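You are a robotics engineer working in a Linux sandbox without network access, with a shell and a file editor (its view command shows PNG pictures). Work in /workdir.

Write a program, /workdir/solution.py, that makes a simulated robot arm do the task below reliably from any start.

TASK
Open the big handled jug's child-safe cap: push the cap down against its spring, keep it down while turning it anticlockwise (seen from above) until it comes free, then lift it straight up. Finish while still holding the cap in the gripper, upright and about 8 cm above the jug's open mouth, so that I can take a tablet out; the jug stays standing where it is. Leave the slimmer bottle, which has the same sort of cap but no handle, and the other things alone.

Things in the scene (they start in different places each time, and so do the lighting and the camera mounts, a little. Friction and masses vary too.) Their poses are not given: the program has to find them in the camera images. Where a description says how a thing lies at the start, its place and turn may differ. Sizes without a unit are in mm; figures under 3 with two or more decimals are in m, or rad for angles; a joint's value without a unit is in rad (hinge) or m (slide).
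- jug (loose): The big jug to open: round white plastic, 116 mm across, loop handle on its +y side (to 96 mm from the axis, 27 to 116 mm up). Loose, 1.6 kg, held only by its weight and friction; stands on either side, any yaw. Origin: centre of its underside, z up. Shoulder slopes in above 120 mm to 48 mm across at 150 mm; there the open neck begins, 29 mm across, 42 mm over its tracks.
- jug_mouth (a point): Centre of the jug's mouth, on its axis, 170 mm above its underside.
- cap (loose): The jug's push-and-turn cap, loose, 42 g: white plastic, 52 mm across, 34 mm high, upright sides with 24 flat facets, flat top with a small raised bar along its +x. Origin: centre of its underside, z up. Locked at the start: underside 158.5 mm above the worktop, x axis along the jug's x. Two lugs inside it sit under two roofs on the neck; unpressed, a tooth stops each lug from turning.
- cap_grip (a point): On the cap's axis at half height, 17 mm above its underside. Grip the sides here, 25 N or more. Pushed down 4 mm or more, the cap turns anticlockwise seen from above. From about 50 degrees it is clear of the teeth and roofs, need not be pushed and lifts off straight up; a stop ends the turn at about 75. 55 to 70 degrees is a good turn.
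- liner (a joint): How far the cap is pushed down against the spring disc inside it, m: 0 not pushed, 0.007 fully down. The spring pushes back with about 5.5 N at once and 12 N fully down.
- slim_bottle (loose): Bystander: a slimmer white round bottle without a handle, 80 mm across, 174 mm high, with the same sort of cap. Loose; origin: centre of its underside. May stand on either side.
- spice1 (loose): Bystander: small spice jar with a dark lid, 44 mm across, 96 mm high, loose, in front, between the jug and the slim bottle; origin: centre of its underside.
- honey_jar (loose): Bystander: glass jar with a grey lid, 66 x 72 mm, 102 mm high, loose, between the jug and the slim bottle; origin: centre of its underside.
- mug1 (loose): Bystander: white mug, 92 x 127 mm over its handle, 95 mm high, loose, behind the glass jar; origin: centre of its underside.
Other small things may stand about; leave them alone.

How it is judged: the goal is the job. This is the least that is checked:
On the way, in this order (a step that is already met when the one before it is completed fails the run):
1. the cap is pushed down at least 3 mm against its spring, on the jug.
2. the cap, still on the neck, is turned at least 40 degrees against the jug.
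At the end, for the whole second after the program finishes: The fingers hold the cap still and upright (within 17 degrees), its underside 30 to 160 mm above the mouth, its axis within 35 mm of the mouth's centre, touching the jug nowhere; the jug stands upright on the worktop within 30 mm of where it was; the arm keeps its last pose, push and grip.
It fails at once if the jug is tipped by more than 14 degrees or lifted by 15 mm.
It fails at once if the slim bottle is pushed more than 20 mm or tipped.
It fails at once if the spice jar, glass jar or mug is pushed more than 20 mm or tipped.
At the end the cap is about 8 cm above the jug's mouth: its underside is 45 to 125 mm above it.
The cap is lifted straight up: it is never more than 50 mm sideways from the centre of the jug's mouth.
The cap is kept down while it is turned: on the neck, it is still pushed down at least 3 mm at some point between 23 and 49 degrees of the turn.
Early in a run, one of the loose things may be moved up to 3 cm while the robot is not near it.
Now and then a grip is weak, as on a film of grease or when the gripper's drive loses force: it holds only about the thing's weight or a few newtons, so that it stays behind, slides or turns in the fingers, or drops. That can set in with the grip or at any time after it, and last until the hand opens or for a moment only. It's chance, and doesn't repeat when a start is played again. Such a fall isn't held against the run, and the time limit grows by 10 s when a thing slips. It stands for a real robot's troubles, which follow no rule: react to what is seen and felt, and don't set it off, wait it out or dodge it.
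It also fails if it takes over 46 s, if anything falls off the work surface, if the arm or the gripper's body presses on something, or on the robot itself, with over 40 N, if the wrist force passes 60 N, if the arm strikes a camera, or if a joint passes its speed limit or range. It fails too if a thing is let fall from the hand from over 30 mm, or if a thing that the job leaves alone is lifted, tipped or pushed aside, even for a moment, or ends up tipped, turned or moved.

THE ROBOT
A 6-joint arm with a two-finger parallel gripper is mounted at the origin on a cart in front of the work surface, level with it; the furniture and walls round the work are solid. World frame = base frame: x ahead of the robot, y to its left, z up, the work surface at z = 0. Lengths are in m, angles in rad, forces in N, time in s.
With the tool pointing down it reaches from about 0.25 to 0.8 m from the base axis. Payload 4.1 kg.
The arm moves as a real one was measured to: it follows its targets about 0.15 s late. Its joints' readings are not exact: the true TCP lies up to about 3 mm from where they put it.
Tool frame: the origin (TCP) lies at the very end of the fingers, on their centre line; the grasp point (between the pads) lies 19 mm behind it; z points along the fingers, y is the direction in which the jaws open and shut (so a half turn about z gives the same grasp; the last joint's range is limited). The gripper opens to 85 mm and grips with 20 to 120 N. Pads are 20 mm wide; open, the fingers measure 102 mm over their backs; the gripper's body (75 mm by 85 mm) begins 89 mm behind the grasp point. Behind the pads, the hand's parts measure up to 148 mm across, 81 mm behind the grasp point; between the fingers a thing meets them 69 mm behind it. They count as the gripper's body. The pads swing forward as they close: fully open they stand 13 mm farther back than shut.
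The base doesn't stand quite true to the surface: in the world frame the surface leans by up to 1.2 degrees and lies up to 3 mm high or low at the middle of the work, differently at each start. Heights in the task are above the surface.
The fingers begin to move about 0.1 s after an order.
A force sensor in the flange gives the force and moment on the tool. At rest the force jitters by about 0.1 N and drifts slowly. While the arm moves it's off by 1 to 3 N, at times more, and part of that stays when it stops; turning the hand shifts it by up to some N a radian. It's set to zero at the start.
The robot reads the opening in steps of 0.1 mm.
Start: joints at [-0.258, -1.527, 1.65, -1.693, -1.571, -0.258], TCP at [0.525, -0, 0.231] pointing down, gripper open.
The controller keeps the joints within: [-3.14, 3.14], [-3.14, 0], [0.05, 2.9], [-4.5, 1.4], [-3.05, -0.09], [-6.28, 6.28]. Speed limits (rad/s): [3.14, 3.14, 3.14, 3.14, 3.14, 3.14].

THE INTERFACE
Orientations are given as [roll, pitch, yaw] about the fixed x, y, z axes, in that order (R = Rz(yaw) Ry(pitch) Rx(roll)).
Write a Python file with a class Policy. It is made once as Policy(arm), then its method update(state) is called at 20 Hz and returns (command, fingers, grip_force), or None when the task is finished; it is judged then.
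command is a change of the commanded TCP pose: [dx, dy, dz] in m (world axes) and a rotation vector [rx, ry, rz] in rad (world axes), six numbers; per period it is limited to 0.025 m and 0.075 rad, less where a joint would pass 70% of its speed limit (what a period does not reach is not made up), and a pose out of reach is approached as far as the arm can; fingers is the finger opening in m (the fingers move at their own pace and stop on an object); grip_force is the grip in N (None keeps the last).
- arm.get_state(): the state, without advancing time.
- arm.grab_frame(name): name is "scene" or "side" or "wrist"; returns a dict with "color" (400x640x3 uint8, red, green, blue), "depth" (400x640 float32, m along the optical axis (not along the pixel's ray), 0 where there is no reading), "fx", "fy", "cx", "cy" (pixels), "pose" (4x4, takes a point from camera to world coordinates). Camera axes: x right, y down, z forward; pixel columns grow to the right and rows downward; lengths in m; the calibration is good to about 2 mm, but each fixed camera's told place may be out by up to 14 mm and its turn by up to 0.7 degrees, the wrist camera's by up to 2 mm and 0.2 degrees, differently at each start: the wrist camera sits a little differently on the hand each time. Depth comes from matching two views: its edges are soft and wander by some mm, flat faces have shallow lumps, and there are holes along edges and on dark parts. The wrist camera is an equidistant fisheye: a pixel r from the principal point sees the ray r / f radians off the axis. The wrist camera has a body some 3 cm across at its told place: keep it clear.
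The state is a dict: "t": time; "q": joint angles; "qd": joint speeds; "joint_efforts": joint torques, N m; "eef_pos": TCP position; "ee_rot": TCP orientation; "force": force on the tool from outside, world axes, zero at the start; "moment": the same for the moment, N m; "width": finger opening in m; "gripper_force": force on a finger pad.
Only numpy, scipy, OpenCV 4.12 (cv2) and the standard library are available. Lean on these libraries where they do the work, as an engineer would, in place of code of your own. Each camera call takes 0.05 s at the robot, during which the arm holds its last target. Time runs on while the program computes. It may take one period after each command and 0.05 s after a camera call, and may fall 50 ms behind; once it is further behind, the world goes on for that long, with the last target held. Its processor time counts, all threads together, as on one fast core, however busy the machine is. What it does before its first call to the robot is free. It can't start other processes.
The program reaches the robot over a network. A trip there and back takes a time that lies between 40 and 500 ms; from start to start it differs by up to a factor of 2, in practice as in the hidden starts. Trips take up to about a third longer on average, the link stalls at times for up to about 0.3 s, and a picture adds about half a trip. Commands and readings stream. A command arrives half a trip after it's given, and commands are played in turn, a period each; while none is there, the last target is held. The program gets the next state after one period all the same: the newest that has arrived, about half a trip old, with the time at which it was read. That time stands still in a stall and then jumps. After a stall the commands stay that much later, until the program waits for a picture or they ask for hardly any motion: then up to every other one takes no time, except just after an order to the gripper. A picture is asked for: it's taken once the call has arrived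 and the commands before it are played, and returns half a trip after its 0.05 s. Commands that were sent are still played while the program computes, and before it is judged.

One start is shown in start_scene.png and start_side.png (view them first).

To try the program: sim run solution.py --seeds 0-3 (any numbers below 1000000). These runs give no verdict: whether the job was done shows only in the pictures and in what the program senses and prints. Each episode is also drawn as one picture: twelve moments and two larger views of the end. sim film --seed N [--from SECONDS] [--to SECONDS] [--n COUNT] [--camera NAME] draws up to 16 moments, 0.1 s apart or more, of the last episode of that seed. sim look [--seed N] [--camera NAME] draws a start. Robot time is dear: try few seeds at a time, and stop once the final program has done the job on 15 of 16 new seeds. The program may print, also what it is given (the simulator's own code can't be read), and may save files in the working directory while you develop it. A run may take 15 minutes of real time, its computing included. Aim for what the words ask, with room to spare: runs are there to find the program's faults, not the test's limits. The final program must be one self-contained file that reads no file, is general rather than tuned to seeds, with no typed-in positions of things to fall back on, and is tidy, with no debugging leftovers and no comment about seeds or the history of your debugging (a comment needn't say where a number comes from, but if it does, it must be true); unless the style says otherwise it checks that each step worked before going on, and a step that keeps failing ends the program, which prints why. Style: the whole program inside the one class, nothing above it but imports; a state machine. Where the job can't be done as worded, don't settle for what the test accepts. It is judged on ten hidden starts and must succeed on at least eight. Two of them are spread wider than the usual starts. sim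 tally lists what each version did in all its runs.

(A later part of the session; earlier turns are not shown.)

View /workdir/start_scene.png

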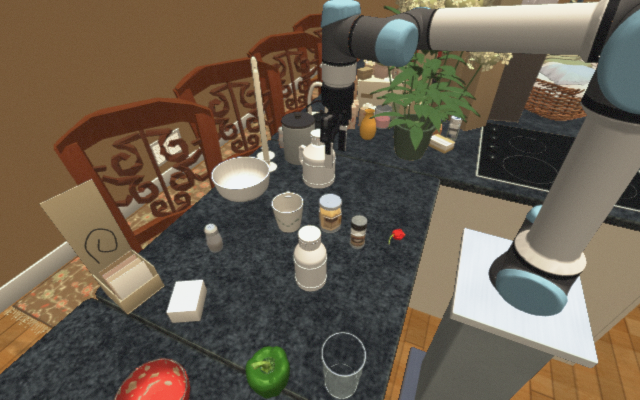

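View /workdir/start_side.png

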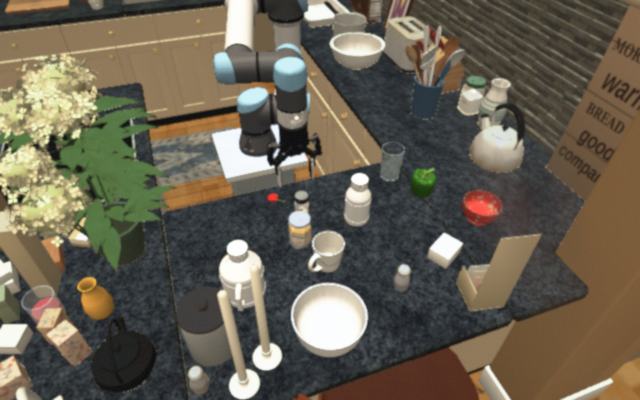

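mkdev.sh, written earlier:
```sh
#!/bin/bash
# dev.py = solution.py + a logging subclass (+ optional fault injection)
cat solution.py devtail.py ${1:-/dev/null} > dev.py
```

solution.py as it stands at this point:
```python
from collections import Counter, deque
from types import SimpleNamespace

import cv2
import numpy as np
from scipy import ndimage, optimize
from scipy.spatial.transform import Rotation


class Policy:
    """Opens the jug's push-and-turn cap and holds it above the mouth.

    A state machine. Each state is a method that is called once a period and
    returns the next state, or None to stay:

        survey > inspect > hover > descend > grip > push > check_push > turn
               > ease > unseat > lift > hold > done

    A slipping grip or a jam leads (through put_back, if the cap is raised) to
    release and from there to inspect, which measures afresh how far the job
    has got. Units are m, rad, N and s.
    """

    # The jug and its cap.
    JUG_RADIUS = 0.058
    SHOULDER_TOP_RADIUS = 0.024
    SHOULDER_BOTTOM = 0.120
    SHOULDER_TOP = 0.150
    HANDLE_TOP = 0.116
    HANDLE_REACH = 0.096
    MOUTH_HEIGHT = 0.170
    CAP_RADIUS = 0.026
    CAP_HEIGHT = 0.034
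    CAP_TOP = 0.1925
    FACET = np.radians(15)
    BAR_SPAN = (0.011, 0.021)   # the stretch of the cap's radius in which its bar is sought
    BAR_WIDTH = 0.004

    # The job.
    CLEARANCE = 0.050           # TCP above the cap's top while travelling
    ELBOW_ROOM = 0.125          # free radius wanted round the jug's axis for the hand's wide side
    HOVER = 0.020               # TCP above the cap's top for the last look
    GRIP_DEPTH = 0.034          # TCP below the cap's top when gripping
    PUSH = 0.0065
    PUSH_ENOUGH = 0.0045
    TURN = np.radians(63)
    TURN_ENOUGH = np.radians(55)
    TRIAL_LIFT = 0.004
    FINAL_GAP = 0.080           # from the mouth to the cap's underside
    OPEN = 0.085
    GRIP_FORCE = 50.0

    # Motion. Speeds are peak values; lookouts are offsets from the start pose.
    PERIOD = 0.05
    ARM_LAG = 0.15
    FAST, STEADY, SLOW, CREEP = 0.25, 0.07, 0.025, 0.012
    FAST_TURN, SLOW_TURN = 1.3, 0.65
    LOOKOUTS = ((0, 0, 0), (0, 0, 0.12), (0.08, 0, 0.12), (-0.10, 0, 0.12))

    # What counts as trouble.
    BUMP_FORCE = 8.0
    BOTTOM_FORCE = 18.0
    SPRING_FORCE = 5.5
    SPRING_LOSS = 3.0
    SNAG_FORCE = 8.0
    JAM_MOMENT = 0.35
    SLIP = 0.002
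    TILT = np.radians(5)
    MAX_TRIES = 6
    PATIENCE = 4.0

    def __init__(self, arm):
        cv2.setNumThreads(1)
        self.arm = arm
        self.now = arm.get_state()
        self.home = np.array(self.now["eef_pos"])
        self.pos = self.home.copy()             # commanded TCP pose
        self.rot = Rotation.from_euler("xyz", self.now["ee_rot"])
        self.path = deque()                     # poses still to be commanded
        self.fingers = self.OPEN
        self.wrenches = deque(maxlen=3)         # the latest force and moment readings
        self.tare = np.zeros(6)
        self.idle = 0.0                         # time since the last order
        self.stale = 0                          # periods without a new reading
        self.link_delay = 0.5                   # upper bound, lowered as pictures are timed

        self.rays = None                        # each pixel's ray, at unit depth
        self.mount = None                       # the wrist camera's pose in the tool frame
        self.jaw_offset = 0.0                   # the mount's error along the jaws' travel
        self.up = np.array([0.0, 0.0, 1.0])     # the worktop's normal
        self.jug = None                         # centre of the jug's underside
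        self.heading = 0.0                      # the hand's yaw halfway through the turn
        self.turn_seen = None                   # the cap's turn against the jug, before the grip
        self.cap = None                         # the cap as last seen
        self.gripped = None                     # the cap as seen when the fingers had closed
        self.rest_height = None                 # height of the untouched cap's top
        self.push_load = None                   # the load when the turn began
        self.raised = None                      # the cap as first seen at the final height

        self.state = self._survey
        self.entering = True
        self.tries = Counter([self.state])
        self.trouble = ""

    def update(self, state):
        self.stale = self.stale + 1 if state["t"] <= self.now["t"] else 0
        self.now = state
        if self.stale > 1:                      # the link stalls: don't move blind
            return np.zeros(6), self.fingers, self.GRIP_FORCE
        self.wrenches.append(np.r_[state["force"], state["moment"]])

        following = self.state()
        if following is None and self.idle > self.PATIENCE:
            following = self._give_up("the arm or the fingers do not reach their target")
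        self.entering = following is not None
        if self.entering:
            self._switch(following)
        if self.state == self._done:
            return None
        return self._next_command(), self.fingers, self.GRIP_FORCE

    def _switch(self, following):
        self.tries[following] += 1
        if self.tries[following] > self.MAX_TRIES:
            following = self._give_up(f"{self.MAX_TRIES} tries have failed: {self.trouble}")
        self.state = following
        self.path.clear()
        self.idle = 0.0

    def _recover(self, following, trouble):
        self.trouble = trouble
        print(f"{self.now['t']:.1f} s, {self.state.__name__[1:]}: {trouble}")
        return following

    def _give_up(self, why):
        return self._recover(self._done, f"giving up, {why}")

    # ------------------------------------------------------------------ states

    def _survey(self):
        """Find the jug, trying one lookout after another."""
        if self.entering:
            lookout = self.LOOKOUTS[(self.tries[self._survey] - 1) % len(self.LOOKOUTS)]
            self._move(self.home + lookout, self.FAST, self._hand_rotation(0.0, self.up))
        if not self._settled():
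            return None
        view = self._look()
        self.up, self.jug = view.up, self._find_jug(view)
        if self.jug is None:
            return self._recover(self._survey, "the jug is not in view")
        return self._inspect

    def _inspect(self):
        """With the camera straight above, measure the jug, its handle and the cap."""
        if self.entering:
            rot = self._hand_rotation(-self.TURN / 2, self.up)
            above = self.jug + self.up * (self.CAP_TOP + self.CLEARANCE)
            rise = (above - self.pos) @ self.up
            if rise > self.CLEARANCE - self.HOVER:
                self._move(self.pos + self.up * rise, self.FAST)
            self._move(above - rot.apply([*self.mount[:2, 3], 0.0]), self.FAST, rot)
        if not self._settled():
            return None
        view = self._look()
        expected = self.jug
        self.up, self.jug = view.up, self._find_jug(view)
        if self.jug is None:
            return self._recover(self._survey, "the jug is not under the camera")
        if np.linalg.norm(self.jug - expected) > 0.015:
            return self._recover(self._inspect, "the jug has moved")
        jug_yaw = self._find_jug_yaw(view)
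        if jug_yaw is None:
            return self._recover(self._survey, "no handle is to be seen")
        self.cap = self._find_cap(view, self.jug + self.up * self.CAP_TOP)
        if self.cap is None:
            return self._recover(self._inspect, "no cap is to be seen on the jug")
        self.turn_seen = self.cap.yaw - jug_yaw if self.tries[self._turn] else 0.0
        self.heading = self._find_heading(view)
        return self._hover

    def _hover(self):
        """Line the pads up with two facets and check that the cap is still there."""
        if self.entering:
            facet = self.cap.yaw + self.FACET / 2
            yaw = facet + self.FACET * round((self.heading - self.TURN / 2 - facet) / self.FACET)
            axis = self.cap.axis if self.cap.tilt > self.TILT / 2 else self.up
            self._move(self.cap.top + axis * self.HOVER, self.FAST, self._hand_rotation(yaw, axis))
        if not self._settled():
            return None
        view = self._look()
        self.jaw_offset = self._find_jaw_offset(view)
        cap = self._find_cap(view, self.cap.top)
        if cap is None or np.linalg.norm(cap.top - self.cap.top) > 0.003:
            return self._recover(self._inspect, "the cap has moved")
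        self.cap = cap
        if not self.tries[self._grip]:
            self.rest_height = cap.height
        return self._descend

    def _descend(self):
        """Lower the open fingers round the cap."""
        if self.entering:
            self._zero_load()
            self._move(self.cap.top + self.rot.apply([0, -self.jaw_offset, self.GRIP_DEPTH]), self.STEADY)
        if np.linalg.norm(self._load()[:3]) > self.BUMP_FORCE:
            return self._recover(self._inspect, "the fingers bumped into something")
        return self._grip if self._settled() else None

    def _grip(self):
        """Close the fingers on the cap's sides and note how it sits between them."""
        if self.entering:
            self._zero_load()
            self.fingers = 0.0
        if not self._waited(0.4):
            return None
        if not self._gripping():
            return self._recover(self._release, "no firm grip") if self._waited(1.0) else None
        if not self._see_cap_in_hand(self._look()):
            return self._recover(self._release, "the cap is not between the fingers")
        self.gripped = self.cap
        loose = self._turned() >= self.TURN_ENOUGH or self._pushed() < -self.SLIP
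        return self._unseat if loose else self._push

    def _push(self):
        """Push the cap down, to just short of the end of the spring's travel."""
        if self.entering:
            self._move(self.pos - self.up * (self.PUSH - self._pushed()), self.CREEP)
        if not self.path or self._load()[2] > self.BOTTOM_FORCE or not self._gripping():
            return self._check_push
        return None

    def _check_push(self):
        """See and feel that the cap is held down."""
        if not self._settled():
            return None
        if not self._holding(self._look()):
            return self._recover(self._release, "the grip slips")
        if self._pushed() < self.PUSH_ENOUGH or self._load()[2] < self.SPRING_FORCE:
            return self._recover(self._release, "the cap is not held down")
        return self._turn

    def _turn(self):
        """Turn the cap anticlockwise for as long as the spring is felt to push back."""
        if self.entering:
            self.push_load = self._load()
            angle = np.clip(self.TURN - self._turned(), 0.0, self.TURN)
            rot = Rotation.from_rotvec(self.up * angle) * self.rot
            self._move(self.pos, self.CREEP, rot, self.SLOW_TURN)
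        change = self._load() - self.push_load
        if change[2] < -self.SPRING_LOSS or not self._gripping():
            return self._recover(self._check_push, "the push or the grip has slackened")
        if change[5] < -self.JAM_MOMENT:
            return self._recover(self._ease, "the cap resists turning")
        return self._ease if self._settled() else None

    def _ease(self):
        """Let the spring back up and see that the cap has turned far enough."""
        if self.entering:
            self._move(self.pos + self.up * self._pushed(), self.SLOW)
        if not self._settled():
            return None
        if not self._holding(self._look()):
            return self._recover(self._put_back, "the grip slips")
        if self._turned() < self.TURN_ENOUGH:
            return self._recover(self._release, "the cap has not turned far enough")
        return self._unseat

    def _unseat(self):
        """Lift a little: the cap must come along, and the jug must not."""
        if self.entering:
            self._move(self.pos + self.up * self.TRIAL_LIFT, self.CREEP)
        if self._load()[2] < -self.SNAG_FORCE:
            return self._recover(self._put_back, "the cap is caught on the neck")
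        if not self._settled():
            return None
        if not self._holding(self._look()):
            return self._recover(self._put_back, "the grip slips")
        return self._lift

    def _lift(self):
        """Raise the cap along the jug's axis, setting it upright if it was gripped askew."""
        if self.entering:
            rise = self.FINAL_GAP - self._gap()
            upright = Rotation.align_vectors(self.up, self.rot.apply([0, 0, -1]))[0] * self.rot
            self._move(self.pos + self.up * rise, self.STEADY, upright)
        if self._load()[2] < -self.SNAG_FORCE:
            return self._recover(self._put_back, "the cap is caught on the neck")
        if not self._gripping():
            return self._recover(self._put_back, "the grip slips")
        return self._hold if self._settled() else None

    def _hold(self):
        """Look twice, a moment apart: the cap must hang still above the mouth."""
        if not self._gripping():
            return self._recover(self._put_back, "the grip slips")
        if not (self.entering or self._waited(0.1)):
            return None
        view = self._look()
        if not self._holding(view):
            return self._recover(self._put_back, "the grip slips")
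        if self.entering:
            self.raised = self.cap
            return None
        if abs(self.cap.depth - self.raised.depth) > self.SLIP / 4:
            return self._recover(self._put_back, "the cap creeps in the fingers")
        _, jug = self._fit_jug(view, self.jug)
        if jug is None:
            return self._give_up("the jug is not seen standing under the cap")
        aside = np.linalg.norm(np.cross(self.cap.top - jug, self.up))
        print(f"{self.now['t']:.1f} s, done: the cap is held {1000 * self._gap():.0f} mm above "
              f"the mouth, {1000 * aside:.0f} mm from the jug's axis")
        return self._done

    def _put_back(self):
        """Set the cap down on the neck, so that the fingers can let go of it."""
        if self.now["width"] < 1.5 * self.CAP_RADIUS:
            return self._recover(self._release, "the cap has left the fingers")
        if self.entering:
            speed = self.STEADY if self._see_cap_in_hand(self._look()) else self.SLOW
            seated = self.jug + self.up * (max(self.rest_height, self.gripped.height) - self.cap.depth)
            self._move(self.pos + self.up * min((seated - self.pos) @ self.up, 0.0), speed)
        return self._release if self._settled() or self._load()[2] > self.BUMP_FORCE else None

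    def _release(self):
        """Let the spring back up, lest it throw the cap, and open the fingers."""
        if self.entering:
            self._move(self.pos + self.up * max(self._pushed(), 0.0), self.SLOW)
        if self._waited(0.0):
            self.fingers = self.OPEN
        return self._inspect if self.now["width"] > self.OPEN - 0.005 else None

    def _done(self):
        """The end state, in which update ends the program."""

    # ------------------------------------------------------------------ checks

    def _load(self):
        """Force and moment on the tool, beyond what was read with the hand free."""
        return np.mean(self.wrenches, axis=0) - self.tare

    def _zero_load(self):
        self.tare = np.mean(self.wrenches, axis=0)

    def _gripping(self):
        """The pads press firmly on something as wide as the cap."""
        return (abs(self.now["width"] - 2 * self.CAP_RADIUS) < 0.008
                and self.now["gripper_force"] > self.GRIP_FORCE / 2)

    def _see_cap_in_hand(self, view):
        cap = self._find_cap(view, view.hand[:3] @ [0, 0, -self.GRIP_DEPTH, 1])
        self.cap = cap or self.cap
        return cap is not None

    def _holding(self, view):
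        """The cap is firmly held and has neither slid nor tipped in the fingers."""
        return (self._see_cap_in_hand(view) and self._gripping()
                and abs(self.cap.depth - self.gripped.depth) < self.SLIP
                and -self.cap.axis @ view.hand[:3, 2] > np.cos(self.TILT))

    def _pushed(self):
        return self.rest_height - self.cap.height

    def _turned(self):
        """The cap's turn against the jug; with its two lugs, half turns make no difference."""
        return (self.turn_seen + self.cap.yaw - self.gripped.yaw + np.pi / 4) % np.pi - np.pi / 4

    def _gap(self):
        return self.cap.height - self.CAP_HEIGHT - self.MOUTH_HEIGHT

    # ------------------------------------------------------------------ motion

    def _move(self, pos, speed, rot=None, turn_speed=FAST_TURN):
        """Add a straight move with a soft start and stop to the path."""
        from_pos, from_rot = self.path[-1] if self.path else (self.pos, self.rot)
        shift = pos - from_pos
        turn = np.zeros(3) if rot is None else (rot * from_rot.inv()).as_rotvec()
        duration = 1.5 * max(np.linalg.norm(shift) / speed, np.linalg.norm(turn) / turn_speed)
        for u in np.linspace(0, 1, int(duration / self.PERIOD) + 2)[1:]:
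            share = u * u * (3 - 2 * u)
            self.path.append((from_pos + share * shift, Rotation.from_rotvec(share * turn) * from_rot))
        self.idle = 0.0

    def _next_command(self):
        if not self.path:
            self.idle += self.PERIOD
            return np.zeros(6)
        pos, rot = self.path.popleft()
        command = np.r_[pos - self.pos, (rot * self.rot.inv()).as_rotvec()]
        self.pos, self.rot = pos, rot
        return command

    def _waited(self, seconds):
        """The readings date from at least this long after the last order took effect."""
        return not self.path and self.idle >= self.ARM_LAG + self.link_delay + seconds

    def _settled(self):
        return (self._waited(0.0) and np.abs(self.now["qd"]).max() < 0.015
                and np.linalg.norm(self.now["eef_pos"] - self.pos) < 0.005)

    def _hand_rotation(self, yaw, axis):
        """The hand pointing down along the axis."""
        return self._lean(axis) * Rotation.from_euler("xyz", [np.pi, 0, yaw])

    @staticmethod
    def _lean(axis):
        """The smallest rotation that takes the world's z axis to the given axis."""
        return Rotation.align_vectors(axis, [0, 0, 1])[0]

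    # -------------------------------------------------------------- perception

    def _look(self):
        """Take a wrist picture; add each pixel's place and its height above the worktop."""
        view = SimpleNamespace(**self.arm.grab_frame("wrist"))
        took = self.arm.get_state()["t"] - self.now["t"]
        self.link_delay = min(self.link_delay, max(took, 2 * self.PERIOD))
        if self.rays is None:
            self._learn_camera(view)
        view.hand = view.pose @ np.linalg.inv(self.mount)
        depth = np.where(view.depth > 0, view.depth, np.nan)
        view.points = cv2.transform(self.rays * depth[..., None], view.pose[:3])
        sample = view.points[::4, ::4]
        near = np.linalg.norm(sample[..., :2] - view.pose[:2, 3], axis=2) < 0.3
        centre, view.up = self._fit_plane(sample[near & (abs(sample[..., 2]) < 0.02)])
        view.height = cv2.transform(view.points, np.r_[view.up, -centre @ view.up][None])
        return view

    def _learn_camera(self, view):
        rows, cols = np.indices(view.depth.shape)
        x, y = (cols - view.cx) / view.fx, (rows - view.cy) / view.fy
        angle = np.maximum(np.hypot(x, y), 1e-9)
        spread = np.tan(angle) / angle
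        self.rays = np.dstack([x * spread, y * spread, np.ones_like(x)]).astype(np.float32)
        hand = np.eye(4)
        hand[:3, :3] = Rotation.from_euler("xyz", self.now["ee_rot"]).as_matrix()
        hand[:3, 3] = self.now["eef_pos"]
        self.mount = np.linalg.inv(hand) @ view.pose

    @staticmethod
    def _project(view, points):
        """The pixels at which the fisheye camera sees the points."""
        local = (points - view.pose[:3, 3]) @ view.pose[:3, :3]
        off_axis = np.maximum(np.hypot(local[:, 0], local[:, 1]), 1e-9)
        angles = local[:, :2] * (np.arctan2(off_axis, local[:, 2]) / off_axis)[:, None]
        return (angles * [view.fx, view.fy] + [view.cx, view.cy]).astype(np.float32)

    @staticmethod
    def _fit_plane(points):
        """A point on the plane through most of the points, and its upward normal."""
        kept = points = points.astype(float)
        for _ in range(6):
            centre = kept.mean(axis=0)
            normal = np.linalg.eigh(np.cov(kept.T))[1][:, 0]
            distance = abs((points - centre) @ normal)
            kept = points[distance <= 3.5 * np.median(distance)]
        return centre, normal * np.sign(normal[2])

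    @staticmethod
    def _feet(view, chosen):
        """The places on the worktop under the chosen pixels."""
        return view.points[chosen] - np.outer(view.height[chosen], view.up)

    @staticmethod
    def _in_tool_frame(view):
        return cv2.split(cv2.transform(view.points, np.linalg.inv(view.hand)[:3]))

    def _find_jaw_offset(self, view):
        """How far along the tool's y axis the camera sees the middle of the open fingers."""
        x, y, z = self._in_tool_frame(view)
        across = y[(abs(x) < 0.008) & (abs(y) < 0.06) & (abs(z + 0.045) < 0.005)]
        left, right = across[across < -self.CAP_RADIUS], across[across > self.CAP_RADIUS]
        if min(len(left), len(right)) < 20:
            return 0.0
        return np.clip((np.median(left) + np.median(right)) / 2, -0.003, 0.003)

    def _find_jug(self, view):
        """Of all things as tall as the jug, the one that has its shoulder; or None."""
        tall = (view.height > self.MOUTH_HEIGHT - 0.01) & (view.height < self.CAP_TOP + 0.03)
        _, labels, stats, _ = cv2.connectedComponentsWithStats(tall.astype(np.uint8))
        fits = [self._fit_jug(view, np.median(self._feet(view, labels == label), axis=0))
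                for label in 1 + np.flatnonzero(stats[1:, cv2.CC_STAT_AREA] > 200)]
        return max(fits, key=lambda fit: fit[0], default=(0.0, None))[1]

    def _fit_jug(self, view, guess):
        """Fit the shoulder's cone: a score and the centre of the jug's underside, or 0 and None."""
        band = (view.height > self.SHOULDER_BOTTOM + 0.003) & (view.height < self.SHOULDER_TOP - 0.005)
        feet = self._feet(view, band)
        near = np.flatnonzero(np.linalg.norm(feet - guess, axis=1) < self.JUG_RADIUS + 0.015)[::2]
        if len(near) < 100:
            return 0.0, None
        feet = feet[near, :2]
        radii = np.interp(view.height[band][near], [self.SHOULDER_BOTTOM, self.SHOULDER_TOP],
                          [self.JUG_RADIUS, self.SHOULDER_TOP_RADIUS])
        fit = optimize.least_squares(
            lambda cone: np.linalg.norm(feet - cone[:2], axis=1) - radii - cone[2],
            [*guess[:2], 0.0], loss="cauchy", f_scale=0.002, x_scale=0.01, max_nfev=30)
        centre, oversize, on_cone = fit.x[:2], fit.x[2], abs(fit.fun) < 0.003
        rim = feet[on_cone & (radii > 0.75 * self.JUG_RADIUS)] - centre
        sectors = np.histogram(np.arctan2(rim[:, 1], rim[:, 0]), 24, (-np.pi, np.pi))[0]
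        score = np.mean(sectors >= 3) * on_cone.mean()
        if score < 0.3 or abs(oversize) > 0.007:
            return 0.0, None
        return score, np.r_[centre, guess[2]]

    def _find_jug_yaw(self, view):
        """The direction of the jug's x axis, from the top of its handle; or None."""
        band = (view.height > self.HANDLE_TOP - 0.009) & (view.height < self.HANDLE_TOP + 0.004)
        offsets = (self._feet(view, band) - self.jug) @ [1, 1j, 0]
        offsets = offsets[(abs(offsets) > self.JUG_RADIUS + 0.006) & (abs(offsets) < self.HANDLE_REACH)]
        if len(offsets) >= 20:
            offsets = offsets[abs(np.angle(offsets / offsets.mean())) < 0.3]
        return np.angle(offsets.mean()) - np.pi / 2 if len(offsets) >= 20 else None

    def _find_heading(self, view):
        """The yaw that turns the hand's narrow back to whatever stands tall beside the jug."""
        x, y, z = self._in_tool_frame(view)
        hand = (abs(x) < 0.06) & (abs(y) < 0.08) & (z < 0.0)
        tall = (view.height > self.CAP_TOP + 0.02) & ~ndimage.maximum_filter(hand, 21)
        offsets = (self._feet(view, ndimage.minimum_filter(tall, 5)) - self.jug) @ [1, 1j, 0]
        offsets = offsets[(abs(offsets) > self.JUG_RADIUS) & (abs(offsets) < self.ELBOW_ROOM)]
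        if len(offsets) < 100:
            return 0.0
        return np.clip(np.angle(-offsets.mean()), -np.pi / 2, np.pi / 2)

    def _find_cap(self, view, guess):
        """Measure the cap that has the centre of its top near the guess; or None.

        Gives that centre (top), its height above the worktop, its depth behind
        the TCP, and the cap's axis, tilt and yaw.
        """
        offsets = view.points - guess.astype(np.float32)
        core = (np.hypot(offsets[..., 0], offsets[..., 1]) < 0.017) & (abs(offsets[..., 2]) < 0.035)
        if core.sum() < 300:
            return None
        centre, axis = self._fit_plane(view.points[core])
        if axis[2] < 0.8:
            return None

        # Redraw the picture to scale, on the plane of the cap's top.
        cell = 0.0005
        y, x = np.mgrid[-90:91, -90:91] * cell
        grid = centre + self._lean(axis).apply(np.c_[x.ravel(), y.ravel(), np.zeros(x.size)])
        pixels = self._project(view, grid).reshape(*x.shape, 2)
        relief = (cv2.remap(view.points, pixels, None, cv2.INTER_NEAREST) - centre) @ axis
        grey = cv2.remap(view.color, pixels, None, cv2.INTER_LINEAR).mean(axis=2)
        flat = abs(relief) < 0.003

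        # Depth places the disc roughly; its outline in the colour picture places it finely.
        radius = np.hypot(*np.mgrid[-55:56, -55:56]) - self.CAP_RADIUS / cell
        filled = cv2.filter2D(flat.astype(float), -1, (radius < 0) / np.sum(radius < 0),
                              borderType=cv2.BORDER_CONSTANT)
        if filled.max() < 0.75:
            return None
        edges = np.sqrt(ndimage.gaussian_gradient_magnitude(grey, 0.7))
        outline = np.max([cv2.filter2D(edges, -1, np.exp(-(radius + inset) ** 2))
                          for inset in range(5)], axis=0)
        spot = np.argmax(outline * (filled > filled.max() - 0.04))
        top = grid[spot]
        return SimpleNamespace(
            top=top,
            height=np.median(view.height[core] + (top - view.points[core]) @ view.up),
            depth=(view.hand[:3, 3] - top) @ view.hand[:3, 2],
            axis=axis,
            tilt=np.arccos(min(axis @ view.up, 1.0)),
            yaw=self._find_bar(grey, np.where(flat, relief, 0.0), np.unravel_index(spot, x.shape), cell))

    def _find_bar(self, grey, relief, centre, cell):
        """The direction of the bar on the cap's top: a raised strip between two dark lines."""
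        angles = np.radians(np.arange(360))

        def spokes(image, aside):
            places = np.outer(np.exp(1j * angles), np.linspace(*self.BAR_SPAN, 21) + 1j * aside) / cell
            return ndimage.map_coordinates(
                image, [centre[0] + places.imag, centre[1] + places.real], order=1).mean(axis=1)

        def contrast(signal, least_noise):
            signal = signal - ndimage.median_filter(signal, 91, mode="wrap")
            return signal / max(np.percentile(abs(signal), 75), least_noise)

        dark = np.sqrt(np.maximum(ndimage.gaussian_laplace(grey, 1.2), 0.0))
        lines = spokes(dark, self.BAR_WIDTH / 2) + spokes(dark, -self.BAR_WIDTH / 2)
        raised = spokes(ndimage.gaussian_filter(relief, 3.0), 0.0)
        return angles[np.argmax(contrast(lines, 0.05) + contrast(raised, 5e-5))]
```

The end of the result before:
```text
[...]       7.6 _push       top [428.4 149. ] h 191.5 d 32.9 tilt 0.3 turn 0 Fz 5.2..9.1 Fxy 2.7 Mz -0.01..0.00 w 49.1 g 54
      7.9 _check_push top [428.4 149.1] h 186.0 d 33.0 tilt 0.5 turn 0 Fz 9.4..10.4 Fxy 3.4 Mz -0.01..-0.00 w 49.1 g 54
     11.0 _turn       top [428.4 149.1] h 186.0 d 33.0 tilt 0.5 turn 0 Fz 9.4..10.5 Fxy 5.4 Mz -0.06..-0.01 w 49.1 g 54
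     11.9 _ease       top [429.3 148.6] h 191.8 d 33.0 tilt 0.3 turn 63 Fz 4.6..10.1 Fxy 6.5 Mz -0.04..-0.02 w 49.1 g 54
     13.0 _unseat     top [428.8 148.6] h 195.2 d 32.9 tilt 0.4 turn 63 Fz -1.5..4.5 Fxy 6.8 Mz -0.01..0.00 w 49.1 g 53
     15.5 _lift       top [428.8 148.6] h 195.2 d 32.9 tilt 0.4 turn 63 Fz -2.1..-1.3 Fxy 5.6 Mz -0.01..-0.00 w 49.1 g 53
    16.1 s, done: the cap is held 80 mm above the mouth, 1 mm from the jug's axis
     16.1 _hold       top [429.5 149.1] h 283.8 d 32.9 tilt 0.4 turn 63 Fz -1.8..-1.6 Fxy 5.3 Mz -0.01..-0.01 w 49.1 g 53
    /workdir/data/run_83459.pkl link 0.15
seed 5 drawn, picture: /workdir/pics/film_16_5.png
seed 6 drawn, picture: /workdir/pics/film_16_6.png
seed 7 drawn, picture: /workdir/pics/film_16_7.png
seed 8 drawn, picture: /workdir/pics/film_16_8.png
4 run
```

```bash
cd /workdir; python3 - <<'E'
s=open('solution.py').read()
def rep(a,b):
    global s
    assert s.count(a)==1,a
    s=s.replace(a,b)
rep("JAM_MOMENT = 0.35\n","JAM_MOMENT = 0.45\n    MOVED = 0.008\n")
rep("self.cap.top) > 0.003:","self.cap.top) > self.MOVED:")
rep("expected) > 0.015:","expected) > 2 * self.MOVED:")
open('solution.py','w').write(s)
E
cat > fault.py <<'E'

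Logged=Policy
class Policy(Logged):
    def _find_jug(s,v):
        j=super()._find_jug(v)
        if s.state==s._survey:
            print('   lookout sees',j)
            if s.tries[s._survey]<4: return None
        return j
    def _turn(s):   # stop the first turn under the roofs
        r=super()._turn()
        return s._ease if s.tries[s._turn]==1 and len(s.path)<25 else r
    def _turned(s):  # and believe it complete
        return 1.1 if s.state==s._ease and s.tries[s._ease]==1 else super()._turned()
E
./mkdev.sh fault.py; cp dev.py faulty.py; sim run faulty.py --seeds 9
```

```text
seed 9: ran (29.48 s, 0.26 s of it while the program computed)
  peaks (forces smoothed over 0.04 s; joint_speed as a share of its limit): {'wrist_N': 14.05, 'joint_speed': 0.37}
  printed:
       lookout sees [ 0.61330387 -0.18013463  0.00128571]
    0.7 s, survey: the jug is not in view
      0.7 _survey     Fz -0.1..0.0 Fxy 0.2 Mz -0.00..0.01 w 85.0 g 0
       lookout sees [ 0.61313038 -0.17964091  0.00126939]
    2.1 s, survey: the jug is not in view
      2.1 _survey     Fz -1.8..0.5 Fxy 0.8 Mz -0.00..0.01 w 85.0 g 0
       lookout sees [ 0.61299739 -0.18112973  0.00135026]
    3.1 s, survey: the jug is not in view
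      3.1 _survey     Fz -0.9..0.5 Fxy 1.5 Mz -0.00..0.01 w 85.0 g 0
       lookout sees [ 0.61322942 -0.18032311  0.0013163 ]
      4.8 _survey     jug [ 613.2 -180.3    1.3] Fz -0.8..0.1 Fxy 1.4 Mz -0.01..0.01 w 85.0 g 0
      6.6 _inspect    jug [ 610.8 -179.5    0.8] top [ 613.8 -177.1] h 192.7 d -50.4 tilt 1.2 turn 0 Fz -0.8..0.6 Fxy 1.7 Mz -0.01..0.03 w 85.0 g 0
      7.7 _hover      top [ 614.2 -177.2] h 192.7 d -20.1 tilt 0.3 turn 0 Fz -0.6..0.2 Fxy 2.2 Mz 0.02..0.03 w 85.0 g 0
      9.4 _descend    top [ 614.2 -177.2] h 192.7 d -20.1 tilt 0.3 turn 0 Fz -0.3..0.7 Fxy 0.7 Mz -0.00..0.01 w 85.0 g 0
     10.1 _grip       top [ 614.4 -177. ] h 192.5 d 33.2 tilt 0.2 turn 0 Fz -0.3..5.0 Fxy 1.5 Mz -0.00..0.00 w 49.0 g 55
     11.1 _push       top [ 614.4 -177. ] h 192.5 d 33.2 tilt 0.2 turn 0 Fz 4.7..9.1 Fxy 3.3 Mz -0.01..-0.00 w 49.0 g 55
     11.4 _check_push top [ 614.4 -177.2] h 186.7 d 33.3 tilt 0.3 turn 0 Fz 9.6..10.4 Fxy 3.6 Mz -0.01..-0.00 w 49.0 g 55
     13.0 _turn       top [ 614.4 -177.2] h 186.7 d 33.3 tilt 0.3 turn 63 Fz 9.7..10.6 Fxy 3.7 Mz -0.06..-0.01 w 49.0 g 55
     13.7 _ease       top [ 614.8 -176.8] h 189.7 d 33.1 tilt 0.3 turn 35 Fz -14.2..10.3 Fxy 2.4 Mz -0.06..-0.00 w 49.0 g 54
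    13.9 s, unseat: the cap is caught on the neck
     13.9 _unseat     top [ 614.8 -176.8] h 189.7 d 33.1 tilt 0.3 turn 35 Fz -14.4..-14.4 Fxy 1.2 Mz -0.01..-0.01 w 49.0 g 54
     14.4 _put_back   top [ 614.8 -176.8] h 189.8 d 33.2 tilt 0.2 turn 35 Fz -14.5..-14.3 Fxy 1.3 Mz -0.02..-0.01 w 49.0 g 54
     15.4 _release    top [ 614.8 -176.8] h 189.8 d 33.2 tilt 0.2 turn 35 Fz -14.9..-0.4 Fxy 1.6 Mz -0.02..-0.02 w 83.6 g 0
     17.1 _inspect    jug [ 608.7 -178.     0.8] top [ 612.3 -176.2] h 189.3 d -53.2 tilt 1.4 turn 36 Fz -1.8..0.3 Fxy 2.0 Mz -0.02..-0.00 w 85.0 g 0
     18.3 _hover      top [ 612.6 -176.3] h 189.3 d -20.1 tilt 0.6 turn 36 Fz -0.8..0.3 Fxy 1.0 Mz -0.00..0.01 w 85.0 g 0
     20.0 _descend    top [ 612.6 -176.3] h 189.3 d -20.1 tilt 0.6 turn 36 Fz -0.2..0.5 Fxy 0.8 Mz -0.01..0.00 w 85.0 g 0
     20.7 _grip       top [ 612.5 -175.9] h 189.2 d 33.2 tilt 0.2 turn 36 Fz -0.1..7.5 Fxy 2.1 Mz -0.01..0.00 w 49.1 g 53
     21.2 _push       top [ 612.5 -175.9] h 189.2 d 33.2 tilt 0.2 turn 36 Fz 6.3..8.0 Fxy 2.9 Mz -0.01..0.00 w 49.1 g 53
     21.6 _check_push top [ 612.5 -176. ] h 186.6 d 33.3 tilt 0.3 turn 37 Fz 8.6..10.3 Fxy 3.9 Mz -0.02..-0.00 w 49.1 g 54
     23.2 _turn       top [ 612.5 -176. ] h 186.6 d 33.3 tilt 0.3 turn 37 Fz 10.1..10.8 Fxy 4.0 Mz -0.07..-0.02 w 49.1 g 54
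     24.0 _ease       top [ 613.9 -176.8] h 192.2 d 33.2 tilt 0.4 turn 62 Fz 4.9..10.4 Fxy 2.2 Mz -0.07..-0.03 w 49.1 g 53
     25.0 _unseat     top [ 613.5 -176.7] h 195.5 d 33.2 tilt 0.1 turn 62 Fz -1.1..4.9 Fxy 2.5 Mz -0.03..-0.01 w 49.1 g 53
     27.4 _lift       top [ 613.5 -176.7] h 195.5 d 33.2 tilt 0.1 turn 62 Fz -1.6..-0.7 Fxy 1.7 Mz -0.02..-0.00 w 49.1 g 53
    27.9 s, done: the cap is held 80 mm above the mouth, 2 mm from the jug's axis
     27.9 _hold       top [ 614.7 -175.5] h 284.0 d 33.2 tilt 0.2 turn 62 Fz -1.0..-0.8 Fxy 1.5 Mz -0.02..-0.01 w 49.1 g 53
    /workdir/data/run_759065.pkl link 0.13
seed 9 drawn, picture: /workdir/pics/film_17_9.png
1 run
```

```bash
cd /workdir; python3 - <<'E'
s=open('solution.py').read()
def rep(a,b):
    global s
    assert s.count(a)==1,a
    s=s.replace(a,b)
i=s.index("    def _ease(self):"); j=s.index("    def _unseat(self):")
s=s[:i]+'''    def _check_turn(self):
        """See that the cap has turned far enough."""
        if not self._settled():
            return None
        if not self._holding(self._look()):
            return self._recover(self._release, "the grip slips")
        if self._turned() < self.TURN_ENOUGH:
            return self._recover(self._release, "the cap has not turned far enough")
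        return self._unseat

'''+s[j:]
s=s.replace("self._ease","self._check_turn")
rep("> ease >","> check_turn >")
rep('"""Lift a little: the cap','"""Let the spring up and lift a little: the cap')
rep("self.up * self.TRIAL_LIFT,","self.up * (max(self._pushed(), 0.0) + self.TRIAL_LIFT),")
rep('"""Let the spring back up, lest it throw the cap, and open the fingers."""','"""Ease the spring as far as the roofs allow, lest it throw the cap, and open the fingers."""')
rep("self.up * max(self._pushed(), 0.0), self.SLOW)","self.up * max(self._pushed() - self.ROOF_DEPTH, 0.0), self.SLOW)")
rep("    FACET = ","    ROOF_DEPTH = 0.0033         # how far the roofs keep a partly turned cap down\n    FACET = ")
open('solution.py','w').write(s)
E
sim run solution.py --seeds 100-107
```

```text
seed 100: ran (16.58 s, 0.05 s of it while the program computed)
  peaks (forces smoothed over 0.04 s; joint_speed as a share of its limit): {'wrist_N': 11.02, 'joint_speed': 0.44}
  printed:
    15.1 s, done: the cap is held 80 mm above the mouth, 2 mm from the jug's axis
seed 101: ran (17.33 s, 0.12 s of it while the program computed)
  peaks (forces smoothed over 0.04 s; joint_speed as a share of its limit): {'wrist_N': 11.07, 'joint_speed': 0.2}
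  printed:
    15.8 s, done: the cap is held 80 mm above the mouth, 4 mm from the jug's axis
seed 102: ran (18.37 s, 0.1 s of it while the program computed)
  peaks (forces smoothed over 0.04 s; joint_speed as a share of its limit): {'wrist_N': 10.93, 'joint_speed': 0.31}
  printed:
    16.8 s, done: the cap is held 80 mm above the mouth, 0 mm from the jug's axis
seed 103: ran (24.83 s, 0.17 s of it while the program computed)
  peaks (forces smoothed over 0.04 s; joint_speed as a share of its limit): {'wrist_N': 10.85, 'joint_speed': 0.2}
  printed:
    7.1 s, check_push: the grip slips
    23.3 s, done: the cap is held 80 mm above the mouth, 1 mm from the jug's axis
seed 104: ran (17.52 s, 0.12 s of it while the program computed)
  peaks (forces smoothed over 0.04 s; joint_speed as a share of its limit): {'wrist_N': 10.81, 'joint_speed': 0.34}
  printed:
    16.0 s, done: the cap is held 80 mm above the mouth, 1 mm from the jug's axis
seed 105: ran (25.4 s, 0.17 s of it while the program computed)
  peaks (forces smoothed over 0.04 s; joint_speed as a share of its limit): {'wrist_N': 11.13, 'joint_speed': 0.28}
  printed:
    7.7 s, grip: no firm grip
    23.9 s, done: the cap is held 80 mm above the mouth, 0 mm from the jug's axis
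seed 106: ran (19.56 s, 0.12 s of it while the program computed)
  peaks (forces smoothed over 0.04 s; joint_speed as a share of its limit): {'wrist_N': 11.23, 'joint_speed': 0.39}
  printed:
    18.0 s, done: the cap is held 80 mm above the mouth, 2 mm from the jug's axis
seed 107: ran (16.56 s, 0.07 s of it while the program computed)
  peaks (forces smoothed over 0.04 s; joint_speed as a share of its limit): {'wrist_N': 11.14, 'joint_speed': 0.4}
  printed:
    15.1 s, done: the cap is held 80 mm above the mouth, 1 mm from the jug's axis
seed 100 drawn, picture: /workdir/pics/film_25_100.png
seed 101 drawn, picture: /workdir/pics/film_25_101.png
seed 102 drawn, picture: /workdir/pics/film_25_102.png
seed 103 drawn, picture: /workdir/pics/film_25_103.png
seed 104 drawn, picture: /workdir/pics/film_25_104.png
seed 105 drawn, picture: /workdir/pics/film_25_105.png
seed 106 drawn, picture: /workdir/pics/film_25_106.png
seed 107 drawn, picture: /workdir/pics/film_25_107.png
8 run
```

```bash
cd /workdir; sim run solution.py --seeds 108-115 | grep -v drawn; python3 - <<'E'
import cv2,glob,numpy as np
for name,rg in(('a',range(100,108)),('b',range(108,116))):
    T=[]
    for s in rg:
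        im=cv2.imread(glob.glob('pics/film_*_%d.png'%s)[-1])
        z=lambda t:cv2.resize(t[30:180,70:220],(260,260),interpolation=cv2.INTER_CUBIC)
        t=np.hstack([z(im[:225,:300]),z(im[450:675,900:]),cv2.resize(im[790:1050,720:1040],(320,260))]); cv2.putText(t,str(s),(5,20),0,.7,(0,255,255),2); T.append(t)
    cv2.imwrite('pics/sum_%s.png'%name,np.vstack([np.hstack(T[i:i+2]) for i in range(0,8,2)]))
E
sim tally
```

View /workdir/pics/sum_a.png

View /workdir/pics/sum_b.png

```text
seed 108: ran (25.73 s, 0.17 s of it while the program computed)
  peaks (forces smoothed over 0.04 s; joint_speed as a share of its limit): {'wrist_N': 11.59, 'joint_speed': 0.33}
  printed:
    7.9 s, check_push: the grip slips
    24.2 s, done: the cap is held 81 mm above the mouth, 3 mm from the jug's axis
seed 109: ran (17.17 s, 0.12 s of it while the program computed)
  peaks (forces smoothed over 0.04 s; joint_speed as a share of its limit): {'wrist_N': 10.98, 'joint_speed': 0.2}
  printed:
    15.7 s, done: the cap is held 80 mm above the mouth, 1 mm from the jug's axis
seed 110: ran (17.12 s, 0.11 s of it while the program computed)
  peaks (forces smoothed over 0.04 s; joint_speed as a share of its limit): {'wrist_N': 11.22, 'joint_speed': 0.2}
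  printed:
    15.7 s, done: the cap is held 80 mm above the mouth, 2 mm from the jug's axis
seed 111: ran (18.43 s, 0.11 s of it while the program computed)
  peaks (forces smoothed over 0.04 s; joint_speed as a share of its limit): {'wrist_N': 11.07, 'joint_speed': 0.29}
  printed:
    16.9 s, done: the cap is held 80 mm above the mouth, 0 mm from the jug's axis
seed 112: ran (17.62 s, 0.06 s of it while the program computed)
  peaks (forces smoothed over 0.04 s; joint_speed as a share of its limit): {'wrist_N': 11.06, 'joint_speed': 0.28}
  printed:
    16.2 s, done: the cap is held 80 mm above the mouth, 0 mm from the jug's axis
seed 113: ran (17.96 s, 0.12 s of it while the program computed)
  peaks (forces smoothed over 0.04 s; joint_speed as a share of its limit): {'wrist_N': 12.08, 'joint_speed': 0.31}
  printed:
    16.4 s, done: the cap is held 80 mm above the mouth, 1 mm from the jug's axis
seed 114: ran (16.18 s, 0.11 s of it while the program computed)
  peaks (forces smoothed over 0.04 s; joint_speed as a share of its limit): {'wrist_N': 11.04, 'joint_speed': 0.33}
  printed:
    14.7 s, done: the cap is held 80 mm above the mouth, 2 mm from the jug's axis
seed 115: ran (17.63 s, 0.12 s of it while the program computed)
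  peaks (forces smoothed over 0.04 s; joint_speed as a share of its limit): {'wrist_N': 10.74, 'joint_speed': 0.38}
  printed:
    16.2 s, done: the cap is held 80 mm above the mouth, 2 mm from the jug's axis
8 run
version 1, probe.py: 4 runs, on seeds 0-3; peak wrist force 0 N, highest fall 0 mm, largest shift of a thing to be left alone 0 mm
version 2, explore.py: 2 runs, on seeds 1-2; peak wrist force 29 N, highest fall 0 mm, largest shift of a thing to be left alone 79 mm
version 3, dev.py: 4 runs, on seeds 0-3; peak wrist force 14 N, highest fall 0 mm, largest shift of a thing to be left alone 0 mm
version 4, faulty.py: 1 runs, on seeds 4; peak wrist force 11 N, highest fall 63 mm, largest shift of a thing to be left alone 0 mm
version 5, faulty.py: 1 runs, on seeds 5; peak wrist force 11 N, highest fall 5 mm, largest shift of a thing to be left alone 0 mm
version 6, dev.py: 4 runs, on seeds 5-8; peak wrist force 11 N, highest fall 0 mm, largest shift of a thing to be left alone 0 mm
version 7, faulty.py: 1 runs, on seeds 9; peak wrist force 14 N, highest fall 1 mm, largest shift of a thing to be left alone 3 mm
version 8, solution.py as it stands: 16 runs, on seeds 100-115; peak wrist force 12 N, highest fall 0 mm, largest shift of a thing to be left alone 1 mm
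```

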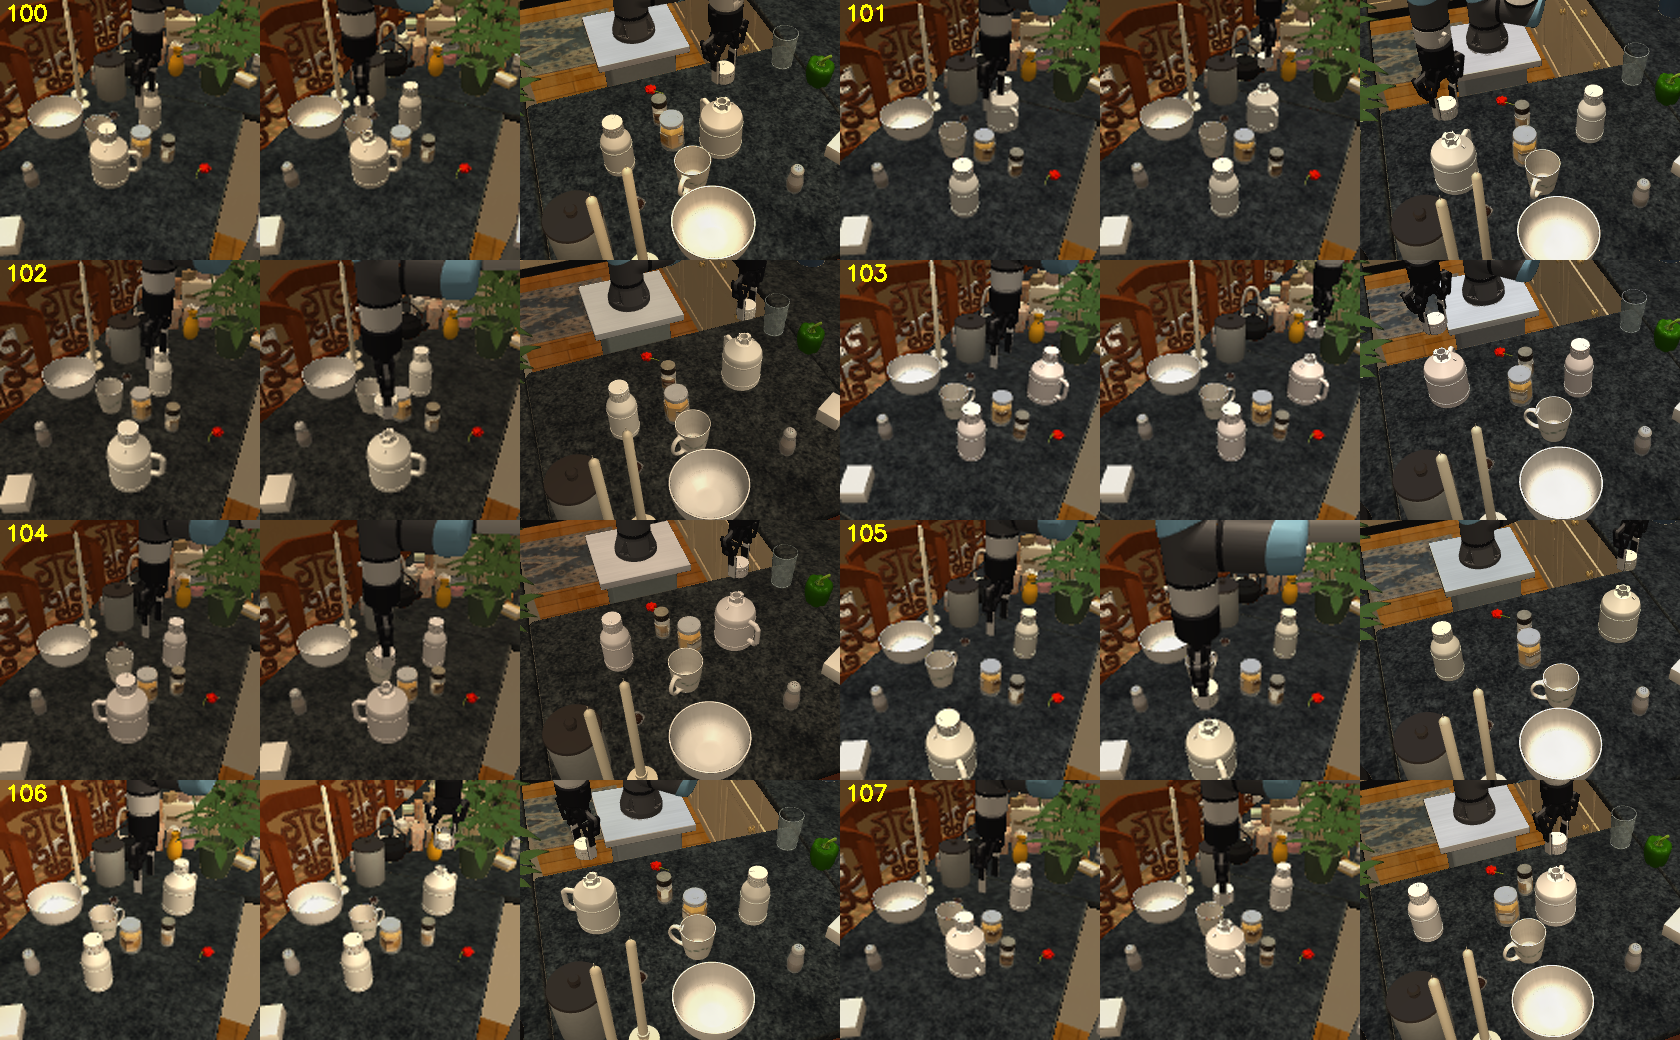

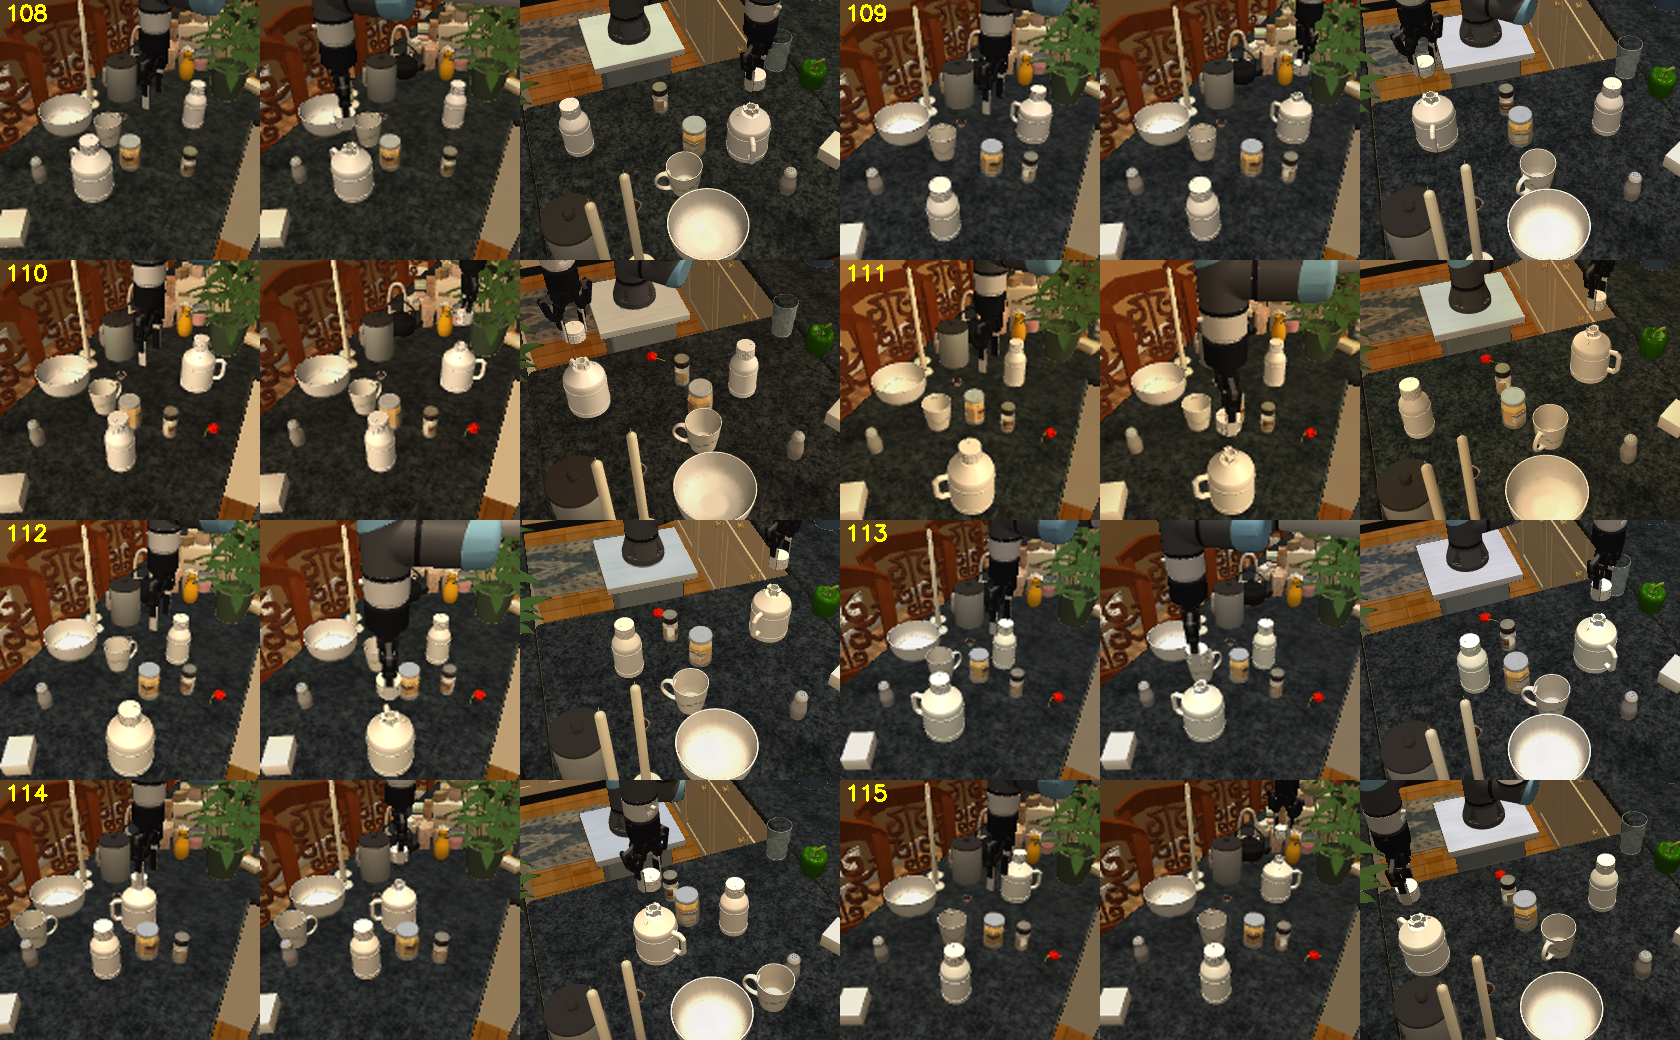

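```bash
cd /workdir; python3 -c "
import ast;t=ast.parse(open('solution.py').read());print([type(n).__name__ for n in t.body])"; grep -nEi "seed|debug|open\(|pickle|_ease" solution.py; for c in $(grep -oE "\b[A-Z][A-Z_]{3,}\b" solution.py|sort|uniq -c|awk '$1<2{print $2}'); do echo unused $c; done; mkdir -p dev; for f in *.py mkdev.sh fault.tpl; do [ $f = solution.py ] || mv $f dev/; done; ls; sim tally | tail -1
```

```text
['ImportFrom', 'ImportFrom', 'Import', 'Import', 'ImportFrom', 'ImportFrom', 'ClassDef']
unused BORDER_CONSTANT
unused CC_STAT_AREA
unused INTER_LINEAR
unused INTER_NEAREST
data
dev
pics
solution.py
start_scene.png
start_side.png
version 8, solution.py as it stands: 16 runs, on seeds 100-115; peak wrist force 12 N, highest fall 0 mm, largest shift of a thing to be left alone 1 mm
```

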